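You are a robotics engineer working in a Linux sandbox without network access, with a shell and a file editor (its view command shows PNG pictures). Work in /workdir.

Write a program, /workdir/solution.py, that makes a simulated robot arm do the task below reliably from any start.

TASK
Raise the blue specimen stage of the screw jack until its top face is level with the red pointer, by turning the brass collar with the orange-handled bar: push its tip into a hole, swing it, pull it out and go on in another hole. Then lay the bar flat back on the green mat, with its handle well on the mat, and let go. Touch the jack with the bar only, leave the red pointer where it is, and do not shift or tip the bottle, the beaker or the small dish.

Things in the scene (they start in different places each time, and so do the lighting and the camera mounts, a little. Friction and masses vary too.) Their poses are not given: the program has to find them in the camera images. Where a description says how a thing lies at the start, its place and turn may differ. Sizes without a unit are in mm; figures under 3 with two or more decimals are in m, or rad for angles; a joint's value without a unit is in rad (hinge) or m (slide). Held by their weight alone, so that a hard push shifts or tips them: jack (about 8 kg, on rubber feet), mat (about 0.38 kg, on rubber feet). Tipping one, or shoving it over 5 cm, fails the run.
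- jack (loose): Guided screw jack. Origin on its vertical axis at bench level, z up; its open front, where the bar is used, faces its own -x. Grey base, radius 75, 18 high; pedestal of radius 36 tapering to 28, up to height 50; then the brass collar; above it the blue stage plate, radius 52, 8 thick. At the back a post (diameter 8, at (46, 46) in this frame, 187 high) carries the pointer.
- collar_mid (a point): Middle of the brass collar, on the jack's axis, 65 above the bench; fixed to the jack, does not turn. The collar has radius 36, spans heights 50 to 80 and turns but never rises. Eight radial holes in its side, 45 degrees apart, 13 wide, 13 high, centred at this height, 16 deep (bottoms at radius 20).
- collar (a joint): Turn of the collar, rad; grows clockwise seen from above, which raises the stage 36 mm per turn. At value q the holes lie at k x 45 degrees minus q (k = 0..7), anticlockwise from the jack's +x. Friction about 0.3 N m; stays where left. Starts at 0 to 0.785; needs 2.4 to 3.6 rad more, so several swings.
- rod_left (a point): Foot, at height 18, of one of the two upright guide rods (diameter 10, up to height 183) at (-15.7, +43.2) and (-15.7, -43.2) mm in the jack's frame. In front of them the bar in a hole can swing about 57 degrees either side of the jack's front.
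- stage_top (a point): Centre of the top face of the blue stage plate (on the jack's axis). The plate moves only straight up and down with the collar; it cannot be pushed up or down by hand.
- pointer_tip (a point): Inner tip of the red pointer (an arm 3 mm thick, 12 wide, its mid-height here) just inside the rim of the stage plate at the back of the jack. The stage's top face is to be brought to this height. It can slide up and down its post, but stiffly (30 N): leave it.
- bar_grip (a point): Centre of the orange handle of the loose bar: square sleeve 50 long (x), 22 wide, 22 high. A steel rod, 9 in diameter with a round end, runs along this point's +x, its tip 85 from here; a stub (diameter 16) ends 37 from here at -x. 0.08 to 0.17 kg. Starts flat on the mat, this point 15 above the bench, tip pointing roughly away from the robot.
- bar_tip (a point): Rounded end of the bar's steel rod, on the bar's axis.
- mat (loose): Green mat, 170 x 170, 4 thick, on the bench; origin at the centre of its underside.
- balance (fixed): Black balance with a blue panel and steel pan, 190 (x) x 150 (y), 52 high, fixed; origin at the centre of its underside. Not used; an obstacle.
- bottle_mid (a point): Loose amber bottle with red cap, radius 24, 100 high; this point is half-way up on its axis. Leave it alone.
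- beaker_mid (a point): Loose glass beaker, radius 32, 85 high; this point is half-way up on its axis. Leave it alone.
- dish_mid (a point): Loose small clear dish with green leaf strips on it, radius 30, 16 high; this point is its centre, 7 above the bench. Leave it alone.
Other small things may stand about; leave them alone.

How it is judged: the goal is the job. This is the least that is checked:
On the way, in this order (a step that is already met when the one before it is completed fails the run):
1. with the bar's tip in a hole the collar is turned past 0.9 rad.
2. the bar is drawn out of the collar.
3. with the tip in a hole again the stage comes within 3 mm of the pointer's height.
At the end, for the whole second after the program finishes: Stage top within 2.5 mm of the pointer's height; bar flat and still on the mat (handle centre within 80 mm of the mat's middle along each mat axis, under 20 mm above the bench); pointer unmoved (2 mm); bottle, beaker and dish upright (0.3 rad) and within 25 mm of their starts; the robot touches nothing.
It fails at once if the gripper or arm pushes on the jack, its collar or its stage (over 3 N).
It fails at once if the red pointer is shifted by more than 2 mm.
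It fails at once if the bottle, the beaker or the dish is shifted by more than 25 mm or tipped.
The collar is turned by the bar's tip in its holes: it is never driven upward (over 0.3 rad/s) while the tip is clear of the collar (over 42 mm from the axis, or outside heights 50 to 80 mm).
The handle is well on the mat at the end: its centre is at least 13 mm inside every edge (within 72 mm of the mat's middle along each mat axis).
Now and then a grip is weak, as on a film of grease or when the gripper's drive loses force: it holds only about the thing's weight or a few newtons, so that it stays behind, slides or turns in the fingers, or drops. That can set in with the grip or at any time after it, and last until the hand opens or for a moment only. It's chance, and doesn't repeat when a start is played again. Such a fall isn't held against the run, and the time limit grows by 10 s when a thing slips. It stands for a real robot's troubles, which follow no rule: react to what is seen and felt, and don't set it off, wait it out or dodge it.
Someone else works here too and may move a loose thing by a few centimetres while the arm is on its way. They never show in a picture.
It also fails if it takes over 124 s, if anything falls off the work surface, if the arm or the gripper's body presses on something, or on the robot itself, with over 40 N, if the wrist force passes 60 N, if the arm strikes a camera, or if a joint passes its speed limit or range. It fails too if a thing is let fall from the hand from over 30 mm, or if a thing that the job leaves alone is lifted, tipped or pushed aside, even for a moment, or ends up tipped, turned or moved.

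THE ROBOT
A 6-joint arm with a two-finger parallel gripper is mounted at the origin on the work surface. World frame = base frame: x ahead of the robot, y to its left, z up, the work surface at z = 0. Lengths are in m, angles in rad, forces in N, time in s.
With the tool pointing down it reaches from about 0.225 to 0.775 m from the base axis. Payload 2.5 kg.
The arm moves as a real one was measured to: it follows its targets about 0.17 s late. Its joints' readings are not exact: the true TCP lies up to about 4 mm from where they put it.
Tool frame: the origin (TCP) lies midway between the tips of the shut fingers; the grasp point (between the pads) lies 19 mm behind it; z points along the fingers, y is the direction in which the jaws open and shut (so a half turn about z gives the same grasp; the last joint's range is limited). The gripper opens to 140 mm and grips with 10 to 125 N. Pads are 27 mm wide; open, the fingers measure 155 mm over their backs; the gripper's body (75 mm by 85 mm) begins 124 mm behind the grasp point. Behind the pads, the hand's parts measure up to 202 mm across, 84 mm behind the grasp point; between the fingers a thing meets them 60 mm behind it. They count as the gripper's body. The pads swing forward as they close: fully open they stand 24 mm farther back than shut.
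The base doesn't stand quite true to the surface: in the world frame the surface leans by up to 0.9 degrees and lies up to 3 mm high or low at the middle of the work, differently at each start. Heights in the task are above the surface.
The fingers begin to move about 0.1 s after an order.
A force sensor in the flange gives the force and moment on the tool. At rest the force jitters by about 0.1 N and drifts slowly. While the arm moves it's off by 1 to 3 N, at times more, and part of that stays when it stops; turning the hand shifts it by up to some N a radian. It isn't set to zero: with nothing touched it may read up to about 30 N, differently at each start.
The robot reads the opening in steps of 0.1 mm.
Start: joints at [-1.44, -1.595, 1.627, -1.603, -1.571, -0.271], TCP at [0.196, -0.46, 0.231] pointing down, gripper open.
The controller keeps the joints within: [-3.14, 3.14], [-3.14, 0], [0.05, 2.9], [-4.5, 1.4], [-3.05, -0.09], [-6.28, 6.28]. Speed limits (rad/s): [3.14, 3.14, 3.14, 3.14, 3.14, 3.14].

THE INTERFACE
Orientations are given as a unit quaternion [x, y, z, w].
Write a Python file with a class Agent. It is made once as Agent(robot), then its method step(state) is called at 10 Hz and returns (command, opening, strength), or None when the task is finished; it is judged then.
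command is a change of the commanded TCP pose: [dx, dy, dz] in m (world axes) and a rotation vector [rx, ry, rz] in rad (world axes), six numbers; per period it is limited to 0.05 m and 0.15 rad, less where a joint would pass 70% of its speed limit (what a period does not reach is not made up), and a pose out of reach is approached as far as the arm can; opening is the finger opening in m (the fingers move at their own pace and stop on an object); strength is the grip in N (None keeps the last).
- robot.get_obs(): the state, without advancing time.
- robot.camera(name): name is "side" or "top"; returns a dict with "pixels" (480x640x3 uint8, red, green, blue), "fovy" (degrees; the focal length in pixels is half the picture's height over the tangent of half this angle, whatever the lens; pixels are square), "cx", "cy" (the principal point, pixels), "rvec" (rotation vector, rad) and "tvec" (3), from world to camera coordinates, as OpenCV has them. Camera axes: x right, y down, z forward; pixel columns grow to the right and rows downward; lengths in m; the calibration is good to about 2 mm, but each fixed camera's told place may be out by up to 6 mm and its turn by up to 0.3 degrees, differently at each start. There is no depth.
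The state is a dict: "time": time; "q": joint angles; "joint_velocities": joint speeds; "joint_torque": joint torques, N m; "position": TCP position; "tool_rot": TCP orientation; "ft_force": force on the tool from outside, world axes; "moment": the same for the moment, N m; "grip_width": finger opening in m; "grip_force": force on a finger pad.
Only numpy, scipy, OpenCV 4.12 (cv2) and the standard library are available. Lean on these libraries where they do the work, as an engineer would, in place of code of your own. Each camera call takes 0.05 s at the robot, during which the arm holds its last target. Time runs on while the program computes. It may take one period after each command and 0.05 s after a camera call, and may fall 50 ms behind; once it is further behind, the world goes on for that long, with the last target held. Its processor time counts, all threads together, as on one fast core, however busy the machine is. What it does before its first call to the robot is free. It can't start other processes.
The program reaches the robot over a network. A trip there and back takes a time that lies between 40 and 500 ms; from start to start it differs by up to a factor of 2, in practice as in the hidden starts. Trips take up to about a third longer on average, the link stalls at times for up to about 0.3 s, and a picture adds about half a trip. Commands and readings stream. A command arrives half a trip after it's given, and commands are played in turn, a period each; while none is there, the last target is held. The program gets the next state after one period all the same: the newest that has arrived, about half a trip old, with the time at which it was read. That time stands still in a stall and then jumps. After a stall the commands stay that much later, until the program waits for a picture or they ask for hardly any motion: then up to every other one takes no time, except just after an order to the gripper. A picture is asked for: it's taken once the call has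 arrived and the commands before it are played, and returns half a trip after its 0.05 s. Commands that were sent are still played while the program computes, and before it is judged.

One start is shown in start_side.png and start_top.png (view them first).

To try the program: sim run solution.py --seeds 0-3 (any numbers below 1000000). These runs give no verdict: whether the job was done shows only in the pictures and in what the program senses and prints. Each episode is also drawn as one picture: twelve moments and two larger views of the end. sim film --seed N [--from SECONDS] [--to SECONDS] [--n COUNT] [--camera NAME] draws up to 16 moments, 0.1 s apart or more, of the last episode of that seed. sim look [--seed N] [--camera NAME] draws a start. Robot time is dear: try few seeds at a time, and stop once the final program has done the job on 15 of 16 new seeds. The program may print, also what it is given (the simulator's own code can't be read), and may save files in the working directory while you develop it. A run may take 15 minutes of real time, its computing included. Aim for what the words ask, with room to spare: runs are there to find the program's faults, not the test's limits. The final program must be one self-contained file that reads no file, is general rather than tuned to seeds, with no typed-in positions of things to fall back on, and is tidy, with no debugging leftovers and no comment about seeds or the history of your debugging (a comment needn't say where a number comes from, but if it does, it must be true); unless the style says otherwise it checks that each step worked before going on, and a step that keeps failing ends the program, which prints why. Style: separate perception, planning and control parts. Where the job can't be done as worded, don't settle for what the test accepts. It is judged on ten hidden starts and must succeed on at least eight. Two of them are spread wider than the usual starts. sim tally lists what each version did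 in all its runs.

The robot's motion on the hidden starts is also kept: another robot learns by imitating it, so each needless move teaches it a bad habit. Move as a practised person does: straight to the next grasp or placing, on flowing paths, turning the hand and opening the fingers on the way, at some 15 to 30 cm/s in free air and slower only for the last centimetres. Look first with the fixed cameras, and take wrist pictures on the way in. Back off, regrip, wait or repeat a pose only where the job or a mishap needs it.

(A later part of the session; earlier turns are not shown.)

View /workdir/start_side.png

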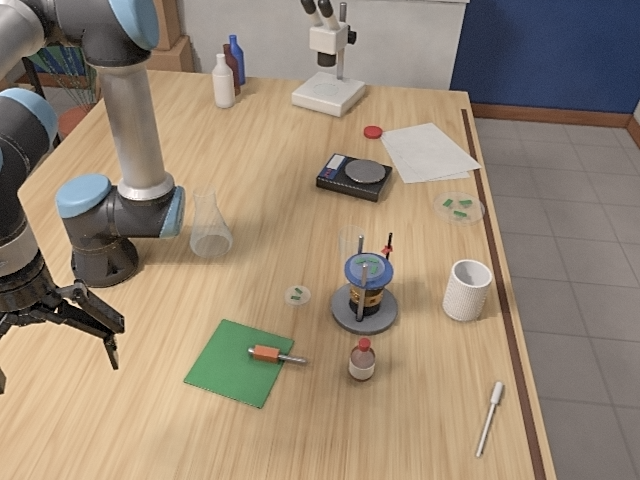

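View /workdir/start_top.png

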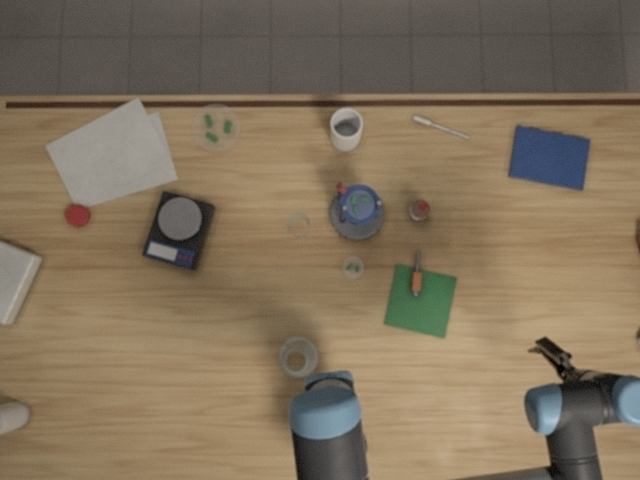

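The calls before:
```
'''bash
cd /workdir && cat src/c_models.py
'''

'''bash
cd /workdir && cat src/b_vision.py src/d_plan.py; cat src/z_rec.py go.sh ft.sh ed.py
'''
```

```text
# ======================================================================================
# Perception: the things in the scene
# ======================================================================================

def jack_frame(scene, view=None):
    """The jack's own frame.  Its "size" takes up any bias in where edges appear."""
    frame = pose(scene["collar"], 0.0, *scene["lean"]) @ pose(yaw=scene["heading"])
    frame[:3, :3] *= scene["size"]
    return raised(frame, -COLLAR_HEIGHT)


def raised(frame, height):
    return shifted(frame, height * frame[:3, 2])


def hand_frame(scene, view):
    return shifted(view.tool, scene["hand"])


def mat_frame(scene, view):
    """The mat as its outline shows: 3 mm below where it lies, and of a slightly different size to each camera."""
    frame = pose((*scene["mat"], scene["bench"] - 0.003), 0.0, *scene["lean"]) @ pose(yaw=scene["mat_heading"])
    frame[:3, :2] *= scene["mat_size"][int(view.name == "top")]
    return frame


def jack_solids(view):
    """Base, foot of the pedestal, collar, guide rods and post.  From above only the base is sharp."""
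    rim, sides = ("low", "sides") if view.name == "side" else (None, None)
    return [Cylinder(0.075, (-0.001, 0.018), edges="low high", bevel=0.003),
            Cylinder(0.036, (0.018, 0.020), edges=rim, bevel=0.002),
            Cylinder(COLLAR_RADIUS, (0.050, 0.080), edges=rim, bevel=0.002),
            Cylinder(0.005, (0.026, 0.183), (-0.0157, 0.0432), edges=sides),
            Cylinder(0.005, (0.026, 0.183), (-0.0157, -0.0432), edges=sides),
            Cylinder(0.004, (0.020, 0.187), (0.046, 0.046), edges=sides)]


def stage_solids(view):
    return [Cylinder(0.052, (-0.008, 0.0), edges="low high lip" if view.name == "side" else "low high", bevel=0.001)]


def finger_solids(view):
    """The two finger tips, then the linkage and the body, which only hide things."""
    inner = max(view.opening / 2, 0.0105)
    tip = -0.024 * (view.opening / 0.14) ** 2
    tips = [Box((-PAD_HALF, PAD_HALF), (side * inner, side * (inner + 0.0045)), (tip - 0.065, tip)) for side in (-1, 1)]
    links = ((0.0, 0.01, (-0.06, -0.035)), (0.0, 0.028, (-0.09, -0.06)), (-0.005, 0.046, (-0.125, -0.09)))
    linkage = [Box((-0.0125, 0.0125), (side * (inner + near), side * (inner + far)), span, edges=False)
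               for near, far, span in links for side in (-1, 1)]
    return [*tips, *linkage, Cylinder(0.04, (-0.36, -0.14), edges=None)]


def cap_solids(view):
    """The blue cap on top of the arm's wrist."""
    return [Cylinder(0.039, (-0.3956, -0.3756), (-0.0043, -0.0038), edges="low sides", bevel=0.006)]


def bar_solids(view):
    return [Box((-0.025, 0.025), (-HANDLE_HALF, HANDLE_HALF), (-HANDLE_HALF, HANDLE_HALF)),
            Cylinder(0.004, (0.025, BAR_TIP - 0.003), axis=0, edges="sides"),
            Cylinder(0.008, (-BAR_STUB, -0.025), axis=0, edges=None)]


JACK = Model(jack_solids, jack_frame)
STAGE = Model(stage_solids, lambda scene, view: raised(jack_frame(scene), scene["stage"]))
POINTER_ARM = Model(lambda view: [Box((0.046, 0.065), (-0.006, 0.006), (-0.0015, 0.0015))],
                    lambda scene, view: raised(jack_frame(scene), scene["pointer"]) @ pose(yaw=np.pi / 4), "red")
POINTER_SLIDE = Model(lambda view: [Box((0.038, 0.054), (0.038, 0.054), (-0.0015, 0.0015))],
                      lambda scene, view: raised(jack_frame(scene), scene["pointer"]), "red")
MAT = Model(lambda view: [Box((-MAT_HALF, MAT_HALF), (-MAT_HALF, MAT_HALF), (0.0, MAT_THICKNESS))],
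            mat_frame, "green")
LOOSE_BAR = Model(bar_solids, lambda scene, view: pose(scene["bar"] + scene["bench"] * UP, *scene["bar_angles"]),
                  "orange", rendering="bare")
HELD_BAR = Model(bar_solids, lambda scene, view: hand_frame(scene, view) @ bar_in_tool(scene["grip"]), "orange")
FINGERS = Model(finger_solids, hand_frame, "dark", wide_berth=False)
WRIST_CAP = Model(cap_solids, lambda scene, view: hand_frame(scene, view) @ pose(yaw=-view.last_joint),
                  "blue", rendering="hue")

CAMERA_PRIOR = (0.0, (0.003, 0.003, 0.0025, 0.0025))
CAMERAS = {"side": CAMERA_PRIOR, "top": CAMERA_PRIOR}
GRIP_SPREAD = (0.002, 0.002, 0.015)
MAT_MARGIN = 0.02

Obstacle = namedtuple("Obstacle", "place radius")


class Perception:
    """Keeps the scene up to date from pictures."""

    def __init__(self):
        self.scene = {"side": np.zeros(4), "top": np.zeros(4), "hand": np.zeros(3), "grip": GRIP.copy(),
                      "bench": 0.0, "lean": np.zeros(2), "size": 1.0, "mat_size": np.ones(2),
                      "heading": 0.0, "stage": 0.13}
        self.sure_of_height = False
        self.pointer_readings = []
        self.obstacles = {}

    # -- Looks

    def survey(self, side, top):
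        """The first look, with the arm out of the way."""
        self.spot_jack(side, top, ())
        self.fit_jack((side, top), CAMERAS, [], ())
        self.read_pointer(side, ())
        self.read_holes(side, ())
        self.spot_obstacles(side, top)
        if not self.spot_mat(top):
            raise Failure("the mat is not in sight")
        if not self.spot_bar(None, top, self.scene["mat"], 0.12, 0.0):
            raise Failure("the bar is not in sight")

    def locate_bar(self, side, top):
        """Places the loose bar against the open hand, which is close to it."""
        scene = self.scene
        self.lock_camera(FINGERS, side)
        self.lock_camera(WRIST_CAP, top)
        blockers = (FINGERS, JACK, STAGE)
        self.spot_mat(top)
        if not self.spot_bar(side, top, scene["bar"][:2], 0.08, scene["bar_angles"][0]):
            return False
        hand = [(FINGERS, side), (FINGERS, top), (WRIST_CAP, top)]
        bar = [(LOOSE_BAR, top), (LOOSE_BAR, side)]
        if not self.bar_on_mat(0.005):
            self.sure_of_height = not self.bar_lies_low()
            priors = {**CAMERAS, "bar": (scene["bar"], 0.01), "bar_angles": (scene["bar_angles"], (0.3, 0.05, 0.02))}
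            return max(fit(scene, priors, bar + hand, (*blockers, LOOSE_BAR), 6)[:2]) > 0.4

        scene["bench"] += scene["bar"][2] - RESTING_HEIGHT
        priors = {**CAMERAS, "bench": (0.0, 0.005), "lean": (0.0, 0.007), "mat": (scene["mat"], 0.01),
                  "mat_heading": (scene["mat_heading"], 0.1), "mat_size": (1.0, 0.015)}
        support = fit(scene, priors, [(MAT, side), (MAT, top), *hand], (*blockers, LOOSE_BAR), 6)
        self.sure_of_height = support[0] > 0.15 and support[2] > 0.45
        priors = {"bar": ((*scene["bar"][:2], RESTING_HEIGHT), (0.01, 0.01, 1e-5)),
                  "bar_angles": (scene["bar_angles"], (0.3, 1e-4, 1e-4))}
        return max(fit(scene, priors, bar, blockers, 6)) > 0.4

    def align(self, side, top):
        """Places the jack against the bar in the hand.  False if that bar cannot be made out."""
        scene = self.scene
        blockers = (FINGERS, HELD_BAR)
        self.lock_camera(FINGERS, side, blockers)
        if not self.spot_grip(side, scene):
            return False
        self.lock_camera(WRIST_CAP, top)
        self.spot_jack(side, top, blockers)
        priors = {**CAMERAS, "top": (0.0, (0.005, 0.005, 0.004, 0.004)), "grip": (scene["grip"], GRIP_SPREAD)}
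        hand = [(HELD_BAR, side), (HELD_BAR, top), (FINGERS, side), (WRIST_CAP, top)]
        support = self.fit_jack((side, top), priors, hand, blockers)
        self.refine_pitch(side, scene)
        self.read_pointer(side, blockers)
        self.read_holes(side, blockers)
        self.spot_obstacles(side, top)
        self.spot_mat(top)
        return support[0] > 0.4

    def glance(self, side, expected_hole):
        """Reads the stage and the holes.  Returns how far the jack has shifted, and the grip."""
        scene, blockers = self.scene, (FINGERS, HELD_BAR)
        trial = dict(scene)
        fit(trial, {"side": (scene["side"], (1e-6, 1e-6, 0.02, 0.02))}, [(JACK, side)], (STAGE, *blockers), 12)
        trial["stage"] = self.spot_stage(side, trial)
        fit(trial, {"stage": (trial["stage"], 0.01)}, [(STAGE, side)], (JACK, *blockers), 1)
        pixels = [side.project(scene["collar"], state["side"]) for state in (scene, trial)]
        jack_shift = np.linalg.norm(pixels[1] - pixels[0]) * np.linalg.norm(side.eye - scene["collar"]) / side.focal
        scene["stage"] = trial["stage"]
        self.read_holes(side, blockers, expected_hole)
        return jack_shift, self.read_grip(side)

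    def read_grip(self, side):
        """The grip as the side camera shows it, or None if the bar cannot be made out."""
        trial = dict(self.scene)
        blockers = (JACK, STAGE, FINGERS, HELD_BAR)
        if not self.spot_grip(side, trial):
            return None
        priors = {"hand": (0.0, 0.001), "grip": (trial["grip"], GRIP_SPREAD)}
        support = fit(trial, priors, [(HELD_BAR, side), (FINGERS, side)], blockers, 2)
        return trial["grip"] if support[0] > 0.4 else None

    def correct_bench(self, grasp_height):
        """The height at which the bar was grasped, with the grip that came of it, gives the mat's height."""
        scene = self.scene
        if self.bar_on_mat(0.005):
            felt = grasp_height - scene["grip"][1] - RESTING_HEIGHT
            scene["bench"] += np.clip(felt - scene["bench"], -0.005, 0.005)

    def search_bar(self, side, top):
        """A rough pose of a bar that may lie anywhere."""
        self.spot_mat(top)
        return self.spot_bar(side, top, self.scene["mat"], np.inf)

    def inspect_mat(self, top):
        """Whether the bar, as seen from above, lies well on the mat."""
        self.spot_mat(top)
        found = self.spot_bar(None, top, self.scene["mat"], 0.12, heading_of(top.tool[:3, 0]))
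        return found and self.bar_on_mat(MAT_MARGIN)

    # -- Rough searches

    def lock_camera(self, model, view, blockers=()):
        """Corrects a camera by where it shows a part of the arm."""
        shift = Outline(model, view, self.scene, blockers).best_shift(self.scene, 8)
        self.scene[view.name] = self.scene[view.name] + np.r_[0, 0, shift / view.focal]

    def plan_view(self, view, tint, grid):
        return view.sample(view.tints[tint], view.project(grid, self.scene[view.name]))

    def spot_jack(self, side, top, blockers):
        """A blue disc on a grey one from above; height and heading from the side."""
        scene = self.scene
        grid = bench_grid(0.018)
        grey, blue = self.plan_view(top, "grey", grid), self.plan_view(top, "blue", bench_grid(0.13))
        place, score = peak(grid, ring_mean(grey, 0, 0.072) - ring_mean(grey, 0.082, 0.1)
                            + ring_mean(blue, 0, 0.05) - ring_mean(blue, 0.06, 0.085))
        if score < 0.7:
            raise Failure("the jack is not in sight")
        start = scene["collar"] = np.r_[place[:2], COLLAR_HEIGHT]
        shift = Outline(JACK, side, scene, (STAGE, *blockers), slice(3)).best_shift(scene, 12)

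        def misses(point):
            return np.hstack([view.project(start, scene[view.name]) + moved - view.project(point, scene[view.name])
                              for view, moved in ((side, shift), (top, 0))])

        solution = least_squares(misses, start)
        scene["collar"] = solution.x
        seen = {**scene, "side": scene["side"] + np.r_[0, 0, solution.fun[:2] / side.focal]}
        scene["stage"] = seen["stage"] = self.spot_stage(side, seen)
        headings = heading_of(place) + np.arange(-1.0, 1.0, 0.015)
        height = scene["stage"] + 0.012 - COLLAR_HEIGHT
        pointers = scene["collar"] + height * UP + [0.056 * along(heading + np.pi / 4) for heading in headings]
        red = top.sample(cv2.GaussianBlur(top.tints["red"], (0, 0), 2), top.project(pointers, scene["top"]))
        seen["heading"] = headings[red.argmax()] if red.max() > 0.1 else heading_of(place)
        uprights = Outline(JACK, side, seen, (STAGE,), slice(3, None))
        scores = uprights.scores(seen, "heading", headings) / len(uprights.points)
        scene["heading"], _ = peak(headings, scores + 0.4 * red)

    @staticmethod
    def spot_stage(side, scene):
        heights = np.arange(0.115, 0.16, 0.001)
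        return peak(heights, Outline(STAGE, side, scene, (JACK,)).scores(scene, "stage", heights))[0]

    def spot_mat(self, top):
        """The smallest rectangle round the largest green patch.  False if much of it is hidden."""
        grid = bench_grid(self.scene["bench"] + MAT_THICKNESS)
        green = (self.plan_view(top, "green", grid) > 0.5).astype(np.uint8)
        count, labels, stats, _ = cv2.connectedComponentsWithStats(green)
        if count < 2:
            return False
        patch = grid[labels == 1 + stats[1:, cv2.CC_STAT_AREA].argmax(), :2]
        middle, sides, degrees = cv2.minAreaRect(patch.astype(np.float32))
        if np.abs(np.array(sides) - 2 * MAT_HALF).max() > 0.015:
            return False
        self.scene.update(mat=np.array(middle), mat_heading=np.radians(degrees))
        return True

    def spot_handle(self, top, around, reach):
        """The middle and the axis of the orange patch near a place, seen from above, or None."""
        scene = self.scene
        grid = bench_grid(scene["bench"] + RESTING_HEIGHT)
        orange = self.plan_view(top, "orange", grid)
        red_things = [(POINTER_ARM.place(scene, top) @ (0.058, 0, 0, 1))[:3]]
        if "bottle" in self.obstacles:
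            red_things += [np.r_[self.obstacles["bottle"].place, height] for height in (0.06, 0.1)]
        for point in red_things:
            behind = point + (point - top.eye) * (grid[0, 0, 2] - point[2]) / (point[2] - top.eye[2])
            orange *= np.linalg.norm(grid - behind, axis=-1) > 0.026
        within = np.linalg.norm(grid[..., :2] - around, axis=-1) < reach
        place, score = peak(grid, within * (ring_mean(orange, 0, 0.012) - ring_mean(orange, 0.035, 0.05)))
        if score < 0.25:
            return None
        near = np.linalg.norm(grid - place, axis=-1) < 0.035
        axis = np.linalg.eigh(np.cov(grid[near, :2].T, aweights=orange[near]))[1][:, 1]
        return np.average(grid[near], axis=0, weights=orange[near]), heading_of(axis)

    def spot_bar(self, side, top, around, reach, likely_yaw=None):
        """The handle from above, its height from the side if that is given, then the rod's direction."""
        scene, blockers = self.scene, (FINGERS, JACK, STAGE)
        handle = self.spot_handle(top, around, reach)
        if handle is None:
            return False
        place, axis = handle
        views = [top, side] if side else [top]
        if side and side.shows(side.project(place, scene["side"]), 15):
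            ray = place + np.arange(-0.015, 0.07, 0.001)[:, None] * unit(top.eye - place)
            blurred = cv2.GaussianBlur(side.tints["orange"], (0, 0), 4)
            higher, score = peak(ray, side.sample(blurred, side.project(ray, scene["side"])))
            place = higher if score > 0.25 else place
        scene["bar"] = place - scene["bench"] * UP
        ring = place + [0.035 * along(angle) for angle in np.arange(0, 2 * np.pi, 0.2)]
        for view in views:
            view.remove_backdrop(ring, scene[view.name])

        def rod_seen(angles):
            turned = {**scene, "bar_angles": angles}
            contrast = np.mean([min(self.rod_contrast(LOOSE_BAR, view, turned, blockers), 0.5) for view in views])
            return contrast + (0 if likely_yaw is None else 0.1 * cos(angles[0] - likely_yaw))

        def outline_seen(angles):
            turned = {**scene, "bar_angles": angles}
            outline = Outline(LOOSE_BAR, side, turned, blockers)
            return outline.score_at(turned, outline.best_shift(turned, 3)) - 0.4 * len(outline.points)

        angles = max((np.array([wrap(yaw), 0, 0]) for yaw in (axis, axis + np.pi)), key=rod_seen)
        if side and not self.bar_lies_low():
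            angles = max((angles + (0, pitch, 0) for pitch in np.arange(-0.5, 0.51, 0.1)), key=outline_seen)
        scene["bar_angles"] = angles
        return likely_yaw is not None or rod_seen(angles) > 0.22

    @staticmethod
    def rod_contrast(bar, view, scene, blockers):
        """How much the line of the bar's rod stands out from both its flanks.  Middling if it is hidden."""
        points = carry(bar.place(scene, view), np.arange(0.042, 0.08, 0.003)[:, None] * (1, 0, 0))
        pixels = view.project(points, scene[view.name])
        hidden = [part for model in blockers for part in hidden_by(model, points, view, scene)]
        seen = view.shows(pixels, 6) & ~np.any(hidden, axis=0)
        if seen.sum() < 4:
            return 0.2
        normal = unit(pixels[-1] - pixels[0])[::-1] * (1, -1)
        flank = 1.5 + 0.0045 * view.focal / np.linalg.norm(view.eye - points[0])
        lines = pixels[seen] + np.arange(-3, 3.1, 0.75)[:, None, None] * normal
        left, rod, right = (view.sample(view.colours, lines + k * flank * normal) for k in (-1, 0, 1))
        steps = [np.linalg.norm(np.median(step, axis=1), axis=1) for step in (rod - left, rod - right, left - right)]
        return (steps[0] + steps[1] - steps[2]).max()

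    def spot_grip(self, side, scene):
        """How the bar sits between the fingers.  Steep pitches are tried only if the rod has left its place."""
        swung = self.rod_contrast(HELD_BAR, side, scene, (FINGERS, STAGE)) < 0.4
        coarse = (0.012, 0.008, 0.9 if swung else 0.3), (0.004, 0.004, 0.075)
        fine = (0.003, 0.003, 0.06), (0.0015, 0.0015, 0.02)
        for reach, step in (coarse, fine):
            axes = (np.arange(-end, end + gap / 2, gap) for end, gap in zip(reach, step))
            changes = np.stack(np.meshgrid(*axes), -1).reshape(-1, 3)
            outline = Outline(HELD_BAR, side, scene, (FINGERS, STAGE))
            scores = outline.scores(scene, "grip", scene["grip"] + changes) / max(len(outline.points), 1)
            doubt = 0.03 * np.linalg.norm(changes / (0.005, 0.005, 0.05), axis=1).clip(max=3)
            scene["grip"], score = peak(scene["grip"] + changes, scores - doubt)
        return score > 0.5

    def spot_obstacles(self, side, top):
        """The bottle by its red cap, the beaker as a pale hollow ring.  What is not seen stays as it was."""
        x, y = self.scene["collar"][:2]
        region = {"x": (x - 0.25, x + 0.15), "y": (y - 0.3, y + 0.3)}
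        grid = bench_grid(0.097, **region)
        free = np.linalg.norm(grid[..., :2] - (x, y), axis=-1) > 0.105
        from_side, from_top = (ring_mean(self.plan_view(view, "red", grid), 0, 0.009) for view in (side, top))
        place, score = peak(grid, free * (cv2.dilate(from_side, np.ones((5, 5))) + from_top))
        if score > 1.15:
            self.obstacles["bottle"] = Obstacle(place[:2], 0.024)
            free &= np.linalg.norm(grid - place, axis=-1) > 0.055

        if np.linalg.norm(top.tool[:2, 3] - (x, y)) < 0.3:
            free &= np.abs((grid - top.tool[:3, 3]) @ top.tool[:3, 1]) > 0.06
        pale = self.plan_view(top, "pale", bench_grid(0.085, **region))
        plain = cv2.erode((np.abs(pale) < 0.22).astype(np.float32), np.ones((3, 3)))
        wall, hollow, around = (ring_mean(pale * plain, *ring) / np.maximum(ring_mean(plain, *ring), 0.1)
                                for ring in ((0.02, 0.032), (0, 0.012), (0.038, 0.05)))
        free &= ring_mean(plain, 0, 0.032) > 0.9
        place, score = peak(grid, free * np.minimum(wall - around, 2 * (wall - hollow)))
        if score > 0.045:
            self.obstacles["beaker"] = Obstacle(place[:2], 0.032)

    # -- Measurements

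    def fit_jack(self, views, priors, sightings, blockers):
        """Fits the jack along with other sightings and returns the support of those."""
        scene = self.scene
        priors = {**priors, "collar": ((*scene["collar"][:2], COLLAR_HEIGHT), (0.02, 0.02, 0.004)),
                  "heading": (scene["heading"], 0.1), "stage": (scene["stage"], 0.01),
                  "lean": (0.0, (0.007, 0.003)), "size": (0.99, 0.01)}
        own = [(model, view) for view in views for model in (JACK, STAGE)]
        support = fit(scene, priors, own + sightings, (JACK, STAGE, *blockers))
        if min(support[:2]) < 0.5:
            raise Failure("the jack's outline does not match the side picture")
        return support[len(own):]

    @staticmethod
    def refine_pitch(side, scene):
        """Lays the held rod's axis where its dark underside meets its lit top.

        Shine blurs the rod's outline, but this line stays sharp.
        """
        def brightness(pitch, aside):
            points = np.c_[np.arange(0.05, 0.08, 0.002), np.zeros((15, 2))]
            frame = HELD_BAR.place({**scene, "grip": scene["grip"] + (0, 0, pitch)}, side)
            upward = unit(np.cross(side.eye - frame[:3, 3], frame[:3, 0]))
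            pixels = side.project(carry(frame, points) + aside * upward * np.sign(upward[2]), scene["side"])
            return side.sample(side.log, pixels, cv2.INTER_CUBIC).mean()

        pitches = np.arange(-0.1, 0.101, 0.004)
        scores = np.array([brightness(pitch, 0.002) - 1.5 * brightness(pitch, -0.002) + 0.5 * brightness(pitch, -0.006)
                           for pitch in pitches])
        scene["grip"] = scene["grip"] + (0, 0, peak(pitches, scores - 10 * pitches ** 2)[0])

    def read_pointer(self, side, blockers):
        """The pointer's height: the mean of all good readings so far."""
        scene, parts = self.scene, (POINTER_ARM, POINTER_SLIDE)
        blockers = (JACK, *parts, *blockers)
        if self.pointer_readings:
            heights = scene["pointer"] + np.arange(-0.004, 0.004, 0.0002)
        else:
            heights = scene["stage"] + np.arange(2.1, 3.9, 0.035) * LEAD
        scene["pointer"] = heights.mean()
        outlines = [Outline(part, side, scene, blockers) for part in parts]
        height, score = peak(heights, sum(outline.scores(scene, "pointer", heights) for outline in outlines))
        if score > 15:
            self.pointer_readings.append(height)
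        if not self.pointer_readings:
            raise Failure("the pointer is not in sight")
        scene["pointer"] = np.mean(self.pointer_readings)

    def read_holes(self, side, blockers, expected=None):
        """The world heading of a hole, from the collar's wall unrolled into a strip.

        A hole can look darker or brighter than the brass round it, so only sizes of contrast count.
        """
        scene = self.scene
        frame = jack_frame(scene)
        aside = np.radians(np.arange(-66, 66.1, 1.5))
        headings = heading_of(side.eye - scene["collar"]) + aside
        local = headings - scene["heading"]
        heights = np.arange(0.053, 0.0781, 0.001)
        wall = COLLAR_RADIUS * np.c_[np.cos(local), np.sin(local), 0 * local] + heights[:, None, None] * UP
        points = carry(frame, wall.reshape(-1, 3))
        hidden = hidden_by(JACK, points, side, scene)[3:]
        hidden += [part for model in blockers for part in hidden_by(model, points, side, scene)]
        hidden = np.any(hidden, axis=0).reshape(wall.shape[:2]).any(axis=0)
        weights = np.cos(aside) * (np.convolve(hidden, np.ones(3), "same") == 0)
        strip = side.sample(side.log, side.project(points, scene["side"]), cv2.INTER_CUBIC)
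        strip = strip.mean(axis=1).reshape(wall.shape[:2])

        candidates = np.arange(0, HOLE_PITCH, 0.01)
        off_hole = np.abs(wrap(headings - candidates[:, None], HOLE_PITCH)) - HOLE_WIDTH / 2 / COLLAR_RADIUS
        inside, at_wall = np.clip(0.5 - off_hole / 0.06, 0, 1), np.exp(-(off_hole / 0.06) ** 2)
        brass = (strip[1:4].mean(axis=0) + strip[21:24].mean(axis=0)) / 2
        cues = ((1.0, inside, np.abs(strip[9:17] - brass)),
                (1.0, at_wall, np.abs(np.gradient(strip[8:18], axis=1))),
                (0.5, inside, np.abs(np.gradient(strip, axis=0))[16:21]))
        trend = np.c_[weights, weights * aside]
        detrend = weights[:, None] * (np.eye(len(aside)) - trend @ np.linalg.pinv(trend))
        scores = sum(share * unit(pattern @ detrend) @ unit(np.sqrt(cue.mean(axis=0)) @ detrend)
                     for share, pattern, cue in cues)
        if expected is not None:
            scores -= (wrap(candidates - expected, HOLE_PITCH) / 0.15) ** 2
        scene["hole"], _ = peak(candidates, scores)

    def bar_lies_low(self):
        return self.scene["bar"][2] < 0.03

    def bar_on_mat(self, margin):
        """Whether the loose bar lies low on the mat, with its handle this far inside every edge."""
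        scene = self.scene
        local = (scene["bar"] - (*scene["mat"], 0)) @ pose(yaw=scene["mat_heading"])[:3, :3]
        return np.abs(local[:2]).max() < MAT_HALF - margin and self.bar_lies_low()
```

```text
# ======================================================================================
# Perception: pictures, solid models and fitting
# ======================================================================================

LINEAR_LIGHT = ((np.arange(256) / 255) ** 2.2).astype(np.float32)
COLOUR_BOOST = (2.5 * np.eye(3) - 0.5).astype(np.float32)    # favours changes of hue over shading
HUE_ONLY = (2.5 * np.eye(3) - 2.5 / 3).astype(np.float32)
EDGE_SPACING = 0.003


class View:
    """One picture with its calibration and the hand's pose at that moment."""

    def __init__(self, name, shot, state):
        self.name, self.tool = name, tool_pose(state)
        self.opening, self.last_joint = state["grip_width"], state["q"][5]
        pixels = shot["pixels"]
        self.size = np.array(pixels.shape[1::-1])
        self.focal = self.size[1] / 2 / np.tan(np.radians(shot["fovy"]) / 2)
        self.centre = np.array([shot["cx"], shot["cy"]])
        self.rotation = Rotation.from_rotvec(np.array(shot["rvec"])).as_matrix()
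        self.offset = np.array(shot["tvec"], float)
        self.eye = -self.rotation.T @ self.offset
        self.light = LINEAR_LIGHT[pixels]
        self.log = np.log(pixels.astype(np.float32) + 8)

        # Colours as ratios to the bench's, which cancels the tint and strength of the light.
        spots = self.project(bench_grid(0.0, 0.02)).reshape(-1, 2)
        red, green, blue = cv2.split(self.log - np.median(self.sample(self.log, spots), axis=0))
        warm, yellow = red - green, green - blue
        self.tints = {
            "dark": np.clip(-np.maximum(red, green), 0, 0.8),
            "grey": np.clip(-(warm + yellow) / 0.25, 0, 1),
            "pale": blue - red,
            "blue": np.clip(-(warm + yellow + 0.35) / 0.25, 0, 1),
            "green": np.clip(np.minimum(-warm - 0.2, yellow + 0.2) / 0.15, 0, 1),
            "orange": np.clip(np.minimum((warm - 0.06) / 0.15, (yellow + 0.1) / 0.1), 0, 1),
            "red": np.clip((warm - yellow - 0.15) / 0.3, 0, 1) * (warm > 0),
        }
        if name == "top":
            # This camera blurs edges into the shadows beside them.  Shadows have the bench's
            # own colour, so most of that colour is taken out.
            bench = unit(np.median(self.sample(self.light, spots), axis=0))
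            smooth = cv2.GaussianBlur(self.light, (0, 0), 0.7)
            self.log = cv2.GaussianBlur(self.log, (0, 0), 0.7)
            self.signal = cv2.transform(smooth, 5 * (np.eye(3) - 0.9 * np.outer(bench, bench)))
        else:
            self.signal = self.light
        self.colours = cv2.transform(self.log, COLOUR_BOOST)
        self.renderings = {"hue": cv2.transform(self.log, HUE_ONLY)}

    def remove_backdrop(self, points, error):
        """Renders the picture without the colour seen at these points, and so without the shadows there."""
        levels = np.exp(self.log) - 8
        backdrop = np.median(self.sample(levels, self.project(points, error)), axis=0)
        others = np.eye(3) - np.outer(unit(backdrop), unit(backdrop))
        self.renderings["bare"] = cv2.transform(levels, 4 * others / np.linalg.norm(backdrop))

    def project(self, points, error=None):
        """Pixels of world points; error is the camera's sideways shift (2) and turn (2)."""
        local = points @ self.rotation.T + self.offset
        if error is None:
            return self.focal * local[..., :2] / local[..., 2:] + self.centre
        return self.focal * ((local[..., :2] + error[:2]) / local[..., 2:] + error[2:]) + self.centre

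    def shows(self, pixels, margin=3):
        return ((pixels > margin) & (pixels < self.size - 1 - margin)).all(axis=-1)

    @staticmethod
    def sample(image, pixels, method=cv2.INTER_LINEAR):
        if pixels.size == 0:
            return np.zeros(pixels.shape[:-1] + image.shape[2:], image.dtype)
        grid = pixels.astype(np.float32).reshape(-1, pixels.shape[-2], 2)
        values = cv2.remap(image, grid, None, method, borderMode=cv2.BORDER_REPLICATE)
        return values.reshape(pixels.shape[:-1] + image.shape[2:])

    def edge_score(self, pixels, normals, model):
        """How well outlines (..., n, 2) lie on edges and enclose the model's tint, summed over their points."""
        span = 0.7 if self.name == "side" else 1.2
        image = self.renderings.get(model.rendering, self.colours)
        inner, outer = (self.sample(image, pixels + k * normals) for k in (-span, span))
        contrast = np.sqrt(np.linalg.norm(inner - outer, axis=-1))
        if model.tint:
            inner, outer = (self.sample(self.tints[model.tint], pixels + k * normals) for k in (-1.2, 1.2))
            contrast += inner - outer
        return (contrast * self.shows(pixels)).sum(axis=-1)

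    def nearest_edges(self, pixels, normals, model, reach=1.5):
        """How far outside an outline the picture's edges lie, in pixels, and a weight for each."""
        half, taps = (2, (-1, 0, 1)) if self.name == "side" else (5, (-2.25, -0.75, 0.75, 2.25))
        steps = 0.25 * np.arange(-4 * reach - half - 1, 4 * reach + half + 2)
        lines = pixels[:, None] + steps[:, None] * normals[:, None]
        tangents = normals[:, None, ::-1] * (1, -1)
        image = self.renderings.get(model.rendering, self.signal)
        profile = np.mean([self.sample(image, lines + k * tangents, cv2.INTER_CUBIC) for k in taps], axis=0)
        if not model.rendering:
            profile /= np.sqrt(np.maximum(self.sample(self.light, lines).mean(axis=(1, 2), keepdims=True), 0.01))
        slope = np.linalg.norm(profile[:, 2 * half:] - profile[:, :-2 * half], axis=-1)
        before, middle, after, steps = slope[:, :-2], slope[:, 1:-1], slope[:, 2:], steps[half + 1:-half - 1]
        merit = ((middle >= before) & (middle > after)) * np.sqrt(middle) * np.exp(-(steps / reach) ** 2)
        best = np.arange(len(pixels)), merit.argmax(axis=1)
        bend = np.minimum(before[best] - 2 * middle[best] + after[best], -1e-6)
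        offsets = steps[best[1]] + np.clip(0.125 * (before[best] - after[best]) / bend, -0.25, 0.25)
        weights = np.clip(middle[best] / 0.2, 0, 1) * (merit[best] > 0)
        return offsets, weights * self.shows(pixels)


GRID_STEP = 0.003


def bench_grid(height, step=GRID_STEP, x=(0.18, 0.82), y=(-0.69, 0.69)):
    """A level grid of points, by default over all of the bench that the arm works on."""
    return np.stack(np.meshgrid(np.arange(*x, step), np.arange(*y, step), [height], indexing="ij"), -1)[:, :, 0]


def ring_mean(plan, inner, outer):
    """The mean of a bench-grid map over a ring round each of its points."""
    count = int(outer / GRID_STEP) + 1
    radius = GRID_STEP * np.hypot(*np.mgrid[-count:count + 1, -count:count + 1])
    kernel = ((radius >= inner) & (radius < outer)).astype(np.float32)
    return cv2.filter2D(plan, -1, kernel / kernel.sum())


def peak(grid, score):
    index = np.unravel_index(score.argmax(), score.shape)
    return grid[index], score[index]


def segment(start, end):
    count = max(int(np.linalg.norm(end - start) / EDGE_SPACING), 2)
    share = (np.arange(count)[:, None] + 0.5) / count
    return start + share * (end - start), np.tile(unit(end - start), (count, 1))


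def ray_span(start, direction, low, high):
    """Where rays enter and leave the slab between two coordinates."""
    direction = np.where(np.abs(direction) < 1e-9, 1e-9, direction)
    first, second = (low - start) / direction, (high - start) / direction
    return np.minimum(first, second), np.maximum(first, second)


class Box:
    """An axis-aligned box.  One without edges only hides other things."""

    def __init__(self, x, y, z, edges=True):
        self.low, self.high = np.sort([x, y, z], axis=1).T
        self.middle, self.edges = (self.low + self.high) / 2, edges

    def outline(self, eye):
        corners = np.array([self.low, self.high])
        facing = np.array([eye < self.low, eye > self.high])
        for a, b, c in ((0, 1, 2), (1, 2, 0), (2, 0, 1)):
            for i, j in np.ndindex(2, 2):
                if facing[i, b] != facing[j, c] and abs(unit(eye - self.middle)[a]) < 0.9:
                    ends = corners.copy()
                    ends[:, b], ends[:, c] = corners[i, b], corners[j, c]
                    yield segment(*ends)

    def blocks(self, starts, directions, margin):
        enter, leave = ray_span(starts, directions, self.low - margin, self.high + margin)
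        return np.maximum(enter.max(axis=1), 0) < leave.min(axis=1)


class Cylinder:
    """A cylinder along a frame axis.

    Edges lists those in use: its "sides", the outlines of its "low" and "high" rims, and
    the "lip", which is the near half of the high rim.
    """

    def __init__(self, radius, span, centre=(0, 0), axis=2, edges="sides low high", bevel=0.0):
        self.radius, self.span, self.centre = radius, span, np.array(centre, float)
        self.edges, self.inset = edges, 0.3 * bevel
        self.axes = np.roll(np.eye(3), 2 - axis, axis=0)
        self.middle = np.r_[centre, np.mean(span)] @ self.axes

    def outline(self, eye):
        eye = self.axes @ eye
        towards = heading_of(eye[:2] - self.centre)
        middle = np.r_[self.centre, 0]
        if "sides" in self.edges:
            for side in (-1, 1):
                foot = middle + self.radius * along(towards + side * np.pi / 2)
                yield [part @ self.axes for part in segment(foot + self.span[0] * UP, foot + self.span[1] * UP)]
        for rim, level, outward in (("low", self.span[0], -1), ("high", self.span[1], 1), ("lip", self.span[1], 1)):
            if rim in self.edges:
                half = 1.0 if rim == "lip" else 1.45
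                angles = towards + np.linspace(-half, half, int(2 * half * self.radius / EDGE_SPACING))
                angles += np.pi * (rim != "lip" and (eye[2] - level) * outward > 0)
                radial = np.c_[np.cos(angles), np.sin(angles), 0 * angles]
                points = middle + (self.radius - self.inset) * radial + (level - outward * self.inset) * UP
                yield points @ self.axes, np.cross(UP, radial) @ self.axes

    def blocks(self, starts, directions, margin):
        starts, directions = starts @ self.axes.T, directions @ self.axes.T
        enter, leave = ray_span(starts[:, 2], directions[:, 2], self.span[0] - margin, self.span[1] + margin)
        enter = np.maximum(enter, 0)
        starts, directions = starts[:, :2] - self.centre, directions[:, :2]
        closest = -(starts * directions).sum(axis=1) / np.maximum((directions ** 2).sum(axis=1), 1e-12)
        closest = np.clip(closest, enter, np.maximum(enter, leave))[:, None]
        return (enter < leave) & (np.linalg.norm(starts + closest * directions, axis=1) < self.radius + margin)


# A rigid model: solids(view) lists its solids, place(scene, view) gives its pose and tint names
# its colour.  Edges of other things are not trusted close to a model with a wide berth.
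# A model that lies next to shadows names a rendering of the picture that does not show them.
# A scene is a dict of the numbers that place all the models and correct the two cameras.
Model = namedtuple("Model", "solids place tint wide_berth rendering", defaults=(None, True, None))


def hidden_by(model, points, view, scene):
    """For each solid of a model, which of the world points it hides or all but hides."""
    lead, margin = (0.004, 0.0015) if view.name == "side" else (0.012, 0.006)
    margin *= model.wide_berth
    rays = unit(view.eye - points)
    inverse = np.linalg.inv(model.place(scene, view))
    starts, directions = carry(inverse, points + lead * rays), rays @ inverse[:3, :3].T
    return [solid.blocks(starts, directions, margin) for solid in model.solids(view)]


class Outline:
    """The edge points of a model that one camera can see past the given models."""

    def __init__(self, model, view, scene, blockers=(), only=slice(None)):
        self.model, self.view = model, view
        frame = model.place(scene, view)
        eye = np.linalg.solve(frame, np.r_[view.eye, 1])[:3]
        pieces = [(points, tangents, np.tile(solid.middle, (len(points), 1)), np.full(len(points), index))
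                  for index, solid in list(enumerate(model.solids(view)))[only] if solid.edges
                  for points, tangents in solid.outline(eye)]
        points, tangents, middles, owners = (np.concatenate(part) for part in zip(*pieces))

        world = carry(frame, points)
        seen = np.ones(len(points), bool)
        for other in {model, *blockers}:
            for index, hidden in enumerate(hidden_by(other, world, view, scene)):
                seen &= ~hidden | ((owners == index) & (other is model))
        self.points, self.tangents, self.middles = points[seen], tangents[seen], middles[seen]
        self.support = 0.0

    def pixels(self, scene):
        return self.view.project(carry(self.model.place(scene, self.view), self.points), scene[self.view.name])

    def drawn(self, scene, frames=None):
        """Pixels and outward normals, at the scene's pose or at a stack of poses."""
        frames = self.model.place(scene, self.view) if frames is None else frames
        pixels, ahead, middles = (self.view.project(carry(frames, points), scene[self.view.name])
                                  for points in (self.points, self.points + 1e-4 * self.tangents, self.middles))
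        normals = unit(ahead - pixels)[..., ::-1] * (1, -1)
        return pixels, normals * np.sign((normals * (pixels - middles)).sum(axis=-1, keepdims=True))

    def best_shift(self, scene, reach):
        """The shift in pixels that lays the outline best on the picture; smaller ones are favoured."""
        pixels, normals = self.drawn(scene)
        shift = np.zeros(2)
        for count, step in ((reach, 1), (2, 1 / 3)):
            shifts = shift + step * np.mgrid[-count:count + 1, -count:count + 1].reshape(2, -1).T
            scores = self.view.edge_score(pixels + shifts[:, None], normals, self.model) / max(len(pixels), 1)
            shift, _ = peak(shifts, scores - 0.01 * np.linalg.norm(shifts, axis=1))
        return shift

    def score_at(self, scene, shift):
        pixels, normals = self.drawn(scene)
        return self.view.edge_score(pixels + shift, normals, self.model)

    def scores(self, scene, key, values):
        """The outline's score for each of several values of one entry of the scene."""
        frames = np.array([self.model.place({**scene, key: value}, self.view) for value in values])
        return self.view.edge_score(*self.drawn(scene, frames), self.model)

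    def match(self, scene, reach):
        """Finds the outline in the picture on its own, and returns a function that gives a scene's misses."""
        pixels, normals = self.drawn(scene)
        pixels = pixels + self.best_shift(scene, reach)
        offsets, weights = self.view.nearest_edges(pixels, normals, self.model)
        targets = pixels + offsets[:, None] * normals
        self.support = np.sum((np.abs(offsets) < 0.8) & (weights > 0.3)) / max(len(offsets), 15)
< truncated lines 278-390 >
...way.
    """
    degree = min(2, len(corners) - 1)
    knots = np.r_[np.zeros(degree), np.linspace(0, 1, len(corners) - degree + 1), np.ones(degree)]
    points = BSpline(knots, np.array(corners), degree)(np.linspace(0, 1, 400))
    hands = to_hands(points)
    moves = np.diff(hands, axis=0) * (1, 1, 1, 0.23, 0.3)
    steps = np.linalg.norm(moves, axis=1) + 1e-9
    travelled = np.r_[0, np.cumsum(steps)]
    bend = np.linalg.norm(np.diff(unit(moves), axis=0), axis=1) / steps[1:]
    speeds = np.minimum(np.sqrt(2 * acceleration / (bend + 1e-9)),
                        (JOINT_SPEED * steps / (joint_turns(hands) + 1e-12))[1:])
    speeds = np.r_[0, np.minimum(np.maximum(speeds, 0.02), speed), 0]
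    if limit:
        speeds = np.minimum(speeds, limit(points, travelled[-1] - travelled))
    speeds = np.sqrt((speeds ** 2 + 2 * acceleration * np.abs(travelled - travelled[:, None])).min(axis=1))
    times = np.r_[0, np.cumsum(2 * steps / (speeds[1:] + speeds[:-1]))]
    ticks = np.linspace(0, times[-1], max(int(np.ceil(times[-1] / PERIOD)), 1) + 1)[1:]
    return np.stack([np.interp(ticks, times, column) for column in hands.T], axis=1)


def gentle_end(points, to_go):
    return 0.006 + 2.2 * to_go


def hand_clearance(hand, scene, obstacles):
    """The least room between the half-open hand and the jack or the things that stand near it."""
    back = np.arange(0, 0.2, 0.01)
    half_x = np.where(back > 0.14, 0.04, 0.018)
    half_y = np.minimum(OPENING / 2 + 0.012 + 0.7 * np.maximum(back - 0.045, 0), 0.075)
    points = carry(hand_pose(hand), np.vstack([np.c_[i * half_x, j * half_y, -back]
                                               for i in (-1, 0, 1) for j in (-1, -0.5, 0, 0.5, 1)]))
    axis = scene["collar"][:2]
    cylinders = [(axis, 0.075, 0.018), (axis, 0.055, 0.187), *((*thing, 0.1) for thing in obstacles.values())]
    return min(np.maximum(np.linalg.norm(points[:, :2] - place, axis=1) - radius, points[:, 2] - top).min()
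               for place, radius, top in cylinders)


def plan_grasp(scene, obstacles):
    """The grip and hand pose for the loose bar: the usual grip, or the nearest with room for the hand."""
    yaw, pitch, _ = scene["bar_angles"]
    options = []
    for lean in (working_lean(scene), 0.4 * GRIP[2], 0.0, -0.75 * GRIP[2]):
        for slide in (0, -0.008, 0.008):
            grip = grip_with_lean(lean, slide)
            hand = hand_on_bar(scene["bar"] + scene["bench"] * UP, wrap(yaw), grip, pitch)
            room = min(hand_clearance(stop, scene, obstacles) for stop in (hand, hovering(hand)))
            if room > 0.008:
                return grip, hand
            options.append((room, grip, hand))
    room, grip, hand = max(options, key=lambda option: option[0])
    if room < 0.002:
        raise Failure("there is no room for the hand round the bar")
    return grip, hand


def plan_viewpoint(scene, obstacles):
    """A hovering pose in which the arm hides neither the bar nor its own fingers from the cameras."""
    place = scene["bar"] + scene["bench"] * UP
    yaw = scene["bar_angles"][0]
    yaw = np.clip(yaw if abs(yaw) < 2 else 0.0, max(heading_of(place) - 1.1, -0.9), 0.6)
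    hand = hovering(hand_on_bar(place, yaw, GRIP))
    while hand_clearance(hand, scene, obstacles) < 0.015:
        hand = backed_off(hand, 0.005, 0.01)
    return hand


def transfer(start, hover):
    """Corners of the way between two poses above the bench, over whatever stands on it."""
    if np.linalg.norm(start[:2] - hover[:2]) < 0.07 and abs(start[3] - hover[3]) < 0.8:
        return []
    above = at_height(backed_off(hover, 0.03, 0), 0.21)
    rise = [at_height(start, 0.21)] if start[2] < 0.19 else []
    return [*rise, at_height(0.7 * above + 0.3 * start, 0.22), above]


def plan_approach(start, hover):
    return smooth_path([start, *transfer(start, hover), hover])


def plan_step_aside(start):
    """Up, and round the robot's base towards its right, to clear the cameras' view."""
    turned = pose(yaw=-0.45)[:2, :2] @ start[:2] * min(0.42 / np.linalg.norm(start[:2]), 1)
    aside = np.r_[turned, 0.23, heading_of(turned), 0.0]
    return smooth_path([start, at_height(backed_off(start, 0.02, 0), 0.23), aside])


def plan_descent(start, grasp):
    over = [backed_off(grasp, 0.025, 0.05)] if np.linalg.norm((start - hovering(grasp))[:4]) > 0.015 else []
    corners = [start, *transfer(start, hovering(grasp)), *over, backed_off(grasp, 0.012, 0.03), grasp]
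    return smooth_path(corners, limit=gentle_end)


def plan_release(scene, place, yaw, grip):
    """The last corners of the way that lays the bar flat on the mat.

    A bar that has swung far round in the fingers, or whose grip is not known, is landed tip first
    and drawn back until it lies flat.
    """
    place = np.r_[place, scene["bench"] + RESTING_HEIGHT + 0.003]
    if grip is not None and grip[2] < GRIP[2] + 0.3:
        goal = hand_on_bar(place, yaw, grip)
        return [at_height(goal, max(goal[2], place[2] - HANDLE_HALF + 0.002 + PAD_HALF * abs(np.sin(grip[2]))))]
    goal = hand_on_bar(place + 0.003 * UP, yaw, GRIP)
    dip = 1.0 if grip is None else grip[2] - GRIP[2]
    return [backed_off(goal, BAR_TIP * (np.cos(angle) - 1), BAR_TIP * np.sin(angle)) for angle in (dip, dip / 2, 0)]


def swing_window(scene, obstacles):
    """The lowest and highest heading of the bar at which the hand clears rods, bottle and beaker.

    A side on which nothing was seen gets extra room, for the beaker is hard to see.
    """
    limits = {}
    for place, radius in obstacles.values():
        offset = scene["collar"][:2] - place
        bearing, distance = wrap(heading_of(offset) - scene["heading"]), np.linalg.norm(offset)
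        if distance < 0.27:
            room = abs(bearing) - np.arcsin(min((radius + 0.034) / distance, 1))
            limits[bearing > 0] = min(limits.get(bearing > 0, SWING_LIMIT), room)
    low, high = (limits.get(side, SWING_LIMIT - 0.07) for side in (False, True))
    if low + high < HOLE_PITCH + BACKLASH + 0.2:
        raise Failure("the bottle and the beaker leave no room to swing the bar")
    return scene["heading"] - low, scene["heading"] + high


Stroke = namedtuple("Stroke", "heading turn last")


def plan_stroke(hole, window, remaining, may_finish):
    """The heading at which the bar goes in, and how far it then turns the collar at most."""
    low, high = window
    start = high - (high - hole) % HOLE_PITCH
    reach = start - low - BACKLASH
    if not may_finish or (reach < remaining + OVERRUN / 2 and remaining > LAST_TURN + 0.1):
        return Stroke(start, min(reach, remaining - LAST_TURN), False)
    if reach - HOLE_PITCH > remaining + OVERRUN:
        start -= HOLE_PITCH
    return Stroke(start, min(reach, remaining + OVERRUN), True)


class JackPaths:
    """Paths with the bar in hand, laid out round the jack's axis so that they never cross it.

    A station is (heading from the TCP to the axis, distance from the axis, z, yaw, lean).
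    """

    def __init__(self, scene):
        self.collar, self.front, self.grip = scene["collar"], scene["heading"], scene["grip"]

    def hands(self, stations):
        around, distance = stations[:, 0], stations[:, 1:2]
        return np.c_[self.collar[:2] - distance * np.c_[np.cos(around), np.sin(around)], stations[:, 2:]]

    def station(self, hand):
        offset = self.collar[:2] - hand[:2]
        return np.r_[heading_of(offset), np.linalg.norm(offset), hand[2:]]

    def aimed(self, heading, tip, rise=0.0):
        """The station with the bar level and pointing at the axis, its tip that far from it."""
        ahead, above, lean = self.grip
        return np.array([heading, tip + BAR_TIP - ahead, self.collar[2] + above + AIM_HIGH + rise, heading, lean])

    def tip_distance(self, hand):
        return self.station(hand)[1] - BAR_TIP + self.grip[0]

    def path(self, start, stations, speed=TRAVEL_SPEED, limit=None):
        return smooth_path([self.station(start), *stations], speed, limit, self.hands)

    def arch(self, outer, inner):
        """Corners of the way from a place on the bench to the jack's front.

        It passes over the bottle and the beaker, and is straight except where it skirts the jack.
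        """
        length = np.linalg.norm(inner[:2] - outer[:2])
        shares = np.linspace(0.08, max(1 - 0.05 / length, 0.5), 4)
        corners = [self.station(at_height(outer + share * (inner - outer), CARRY_HEIGHT)) for share in shares]
        for corner in corners:
            corner[1] = max(corner[1], TIP_FAR + BAR_TIP + 0.005)
        return [self.station(at_height(outer, max(0.09, outer[2]))), *corners]

    def clear_of_stage(self, start):
        """Hand poses that draw the tip out from under the stage, if it is there."""
        room = np.linalg.norm(start[:2] + BAR_TIP * along(start[3])[:2] - self.collar[:2])
        return [backed_off(start, (0.085 - room) * share, 0.012 * share ** 2) for share in (0.4, 1) if room < 0.07]

    def lookout(self, heading):
        """The place in front of the jack where both cameras see the bar well."""
        return self.aimed(np.clip(heading, self.front - 0.4, min(self.front + 0.5, 0.45)), TIP_FAR, 0.03)

    def to_jack(self, start, heading):
        clear, goal = self.clear_of_stage(start), self.lookout(heading)
        corners = [self.station(hand) for hand in clear]
        at_front = abs(self.station(start)[0] - self.front) < SWING_LIMIT and self.tip_distance(start) < 0.11
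        if start[2] < 0.055 or not at_front:
            corners += self.arch([start, *clear][-1], self.hands(goal[None])[0])
        return self.path(start, [*corners, goal])

    def to_mat(self, start, landing):
        clear = self.clear_of_stage(start)
        arch = self.arch(landing[0], [start, *clear][-1])[::-1]
        return self.path(start, [*map(self.station, clear), *arch, *map(self.station, landing)], limit=gentle_end)

    def parked(self, heading):
        """Where the bar ends up when it is drawn out for good."""
        return self.aimed(heading, 0.08, 0.015)

    def into_hole(self, start, heading):
        """Creeps while the tip enters the hole's mouth."""
        mouth = self.aimed(heading, COLLAR_RADIUS)[1]
        tips = (0.062,) * bool(self.tip_distance(start) > 0.075) + (0.047, 0.04, TIP_SEATED)
        return self.path(start, [self.aimed(heading, tip) for tip in tips], 0.18, lambda points, to_go: np.interp(
            points[:, 1] - mouth, (-0.009, -0.005, 0.001, 0.04), (0.018, 0.009, 0.009, 0.18)))

    def swing(self, start, heading, touch=-np.inf):
        """Slows to a creep before the heading at which the stage should touch the pointer."""
        return self.path(start, [self.aimed(heading, TIP_SEATED)], SWING_SPEED,
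                         lambda points, to_go: np.maximum(0.36 * (points[:, 0] - touch - 0.03), 0.031))

    def out_of_hole(self, start, heading, onward):
        """Straight out along the hole, then on through further stations."""
        mouth = self.aimed(heading, COLLAR_RADIUS)[1]
        tips = [tip for tip in (0.029, 0.04, TIP_CLEAR + 0.004) if tip > self.tip_distance(start)]
        return self.path(start, [self.aimed(heading, tip) for tip in tips] + onward, limit=lambda points, to_go:
                         np.interp(points[:, 1] - mouth, (0, 0.015), (0.05, TRAVEL_SPEED)))




import pickle, copy, time as _time, traceback
np.set_printoptions(precision=4,suppress=True,linewidth=200)
_Base=Agent
class _Rob:
    def __init__(s,r): s.r=r; s.shots=[]
    def camera(s,n):
        d=s.r.camera(n); s.shots.append([n,d,None]); return d
    def get_obs(s):
        o=s.r.get_obs(); s.shots[-1][2]=o; return o
CALLS=[]
def _wrap(name):
    f=getattr(Perception,name)
    def g(self,*a,**k):
        a=tuple(k[n] for n in('side','top') if n in k)+a+tuple(v for n,v in k.items() if n not in('side','top'))
        c=dict(name=name,n=len(ROB.shots),before=copy.deepcopy(self.__dict__),args=[x.name if isinstance(x,View) else x for x in a]);CALLS.append(c);t=_time.process_time()
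        r=f(self,*a);c.update(after=copy.deepcopy(self.scene),result=r,cpu=_time.process_time()-t)
        rem=(self.scene['pointer']-TOUCH_GAP-self.scene['stage'])/LEAD;bs=c['before']['scene']
        if name=='align': print('align',r,self.scene['grip'],self.scene['collar'],'rem %.2f'%rem,list(self.obstacles))
        if name=='glance': print('glance %.1f'%(r[0]*1e3),r[1],'rem %.2f exp %.2f'%(rem,(bs['pointer']-TOUCH_GAP-bs['stage'])/LEAD),'hole %.3f'%wrap(self.scene['hole']-a[1],HOLE_PITCH))
        if name=='locate_bar': print('locate',r,self.sure_of_height,'bench %.4f'%self.scene['bench'],self.scene['bar'],self.scene['bar']-bs['bar'],self.scene['bar_angles'][0].round(2))
        if name in('inspect_mat','search_bar'): print(name,r,self.scene['bar'],self.scene['bar_angles'],self.scene['bar'][:2]-self.scene['mat'])
        c['before']['obstacles']={k:tuple(v) for k,v in c['before']['obstacles'].items()}
        return r
    setattr(Perception,name,g)
for _n in('survey','locate_bar','align','glance','inspect_mat','search_bar'):
    if hasattr(Perception,_n): _wrap(_n)
class Agent(_Base):
    def __init__(s,r):
        global ROB
        ROB=_Rob(r); super().__init__(ROB); s.log=[]
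    def step(s,st):
        try: c=super().step(st)
        except Exception: traceback.print_exc(file=__import__('sys').stdout); c=None
        g=s.commands; names=[]
        while g is not None and hasattr(g,'gi_code'): names.append(g.gi_code.co_name); g=g.gi_yieldfrom
        s.log.append(dict(st,target=s.arm.target.copy(),tag='/'.join(names[1:]),F=s.arm.force(),drag=s.arm.drag(),open=s.arm.opening))
        if c is None:
            key='%08d'%(abs(ROB.shots[0][1]['tvec'][0])*1e8); print('KEY',key)
            for k in CALLS: k['before']['obstacles']={a:tuple(v) for a,v in k['before']['obstacles'].items()}
            pickle.dump((s.log,ROB.shots,CALLS),open('/workdir/runs/k%s.pkl'%key,'wb'))
        return c

_fh=Task.find_hole
def _f(s,h,p,m):
    print('blocked',p.round(1));return _fh(s,h,p,m)
Task.find_hole=_f
#!/bin/bash
cd /workdir; cat src/[a-f]_*.py > solution.py; cat solution.py $2 src/z_rec.py > trial.py
sim run trial.py --seeds $1 > run.log 2>&1
python3 - <<'P'
import re,os
t=open('run.log').read()
for m in re.finditer(r'seed (\d+): (?:(?!seed \d+:).)*?KEY (\d+)',t,re.S): os.replace('runs/k%s.pkl'%m[2],'runs/r%s.pkl'%m[1])
print('\n'.join(l.replace("(forces smoothed over 0.04 s; joint_speed as a share of its limit)","") for l in t.splitlines() if 'KEY' not in l and 'printed:' not in l))
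P
(cat fault.py; echo "FAULT=$2") > f.py; ./go.sh $1 f.py
def sub(f,a,b):
    t=open(f).read(); assert t.count(a)==1,(f,a,t.count(a)); open(f,'w').write(t.replace(a,b))
def span(f,a,b,new):
    t=open(f).read(); i=t.index(a); j=t.index(b,i); open(f,'w').write(t[:i]+new+t[j:])
A,B,C,D,E_,F=['src/%s.py'%n for n in('a_head','b_vision','c_models','d_plan','e_control','f_task')]
```

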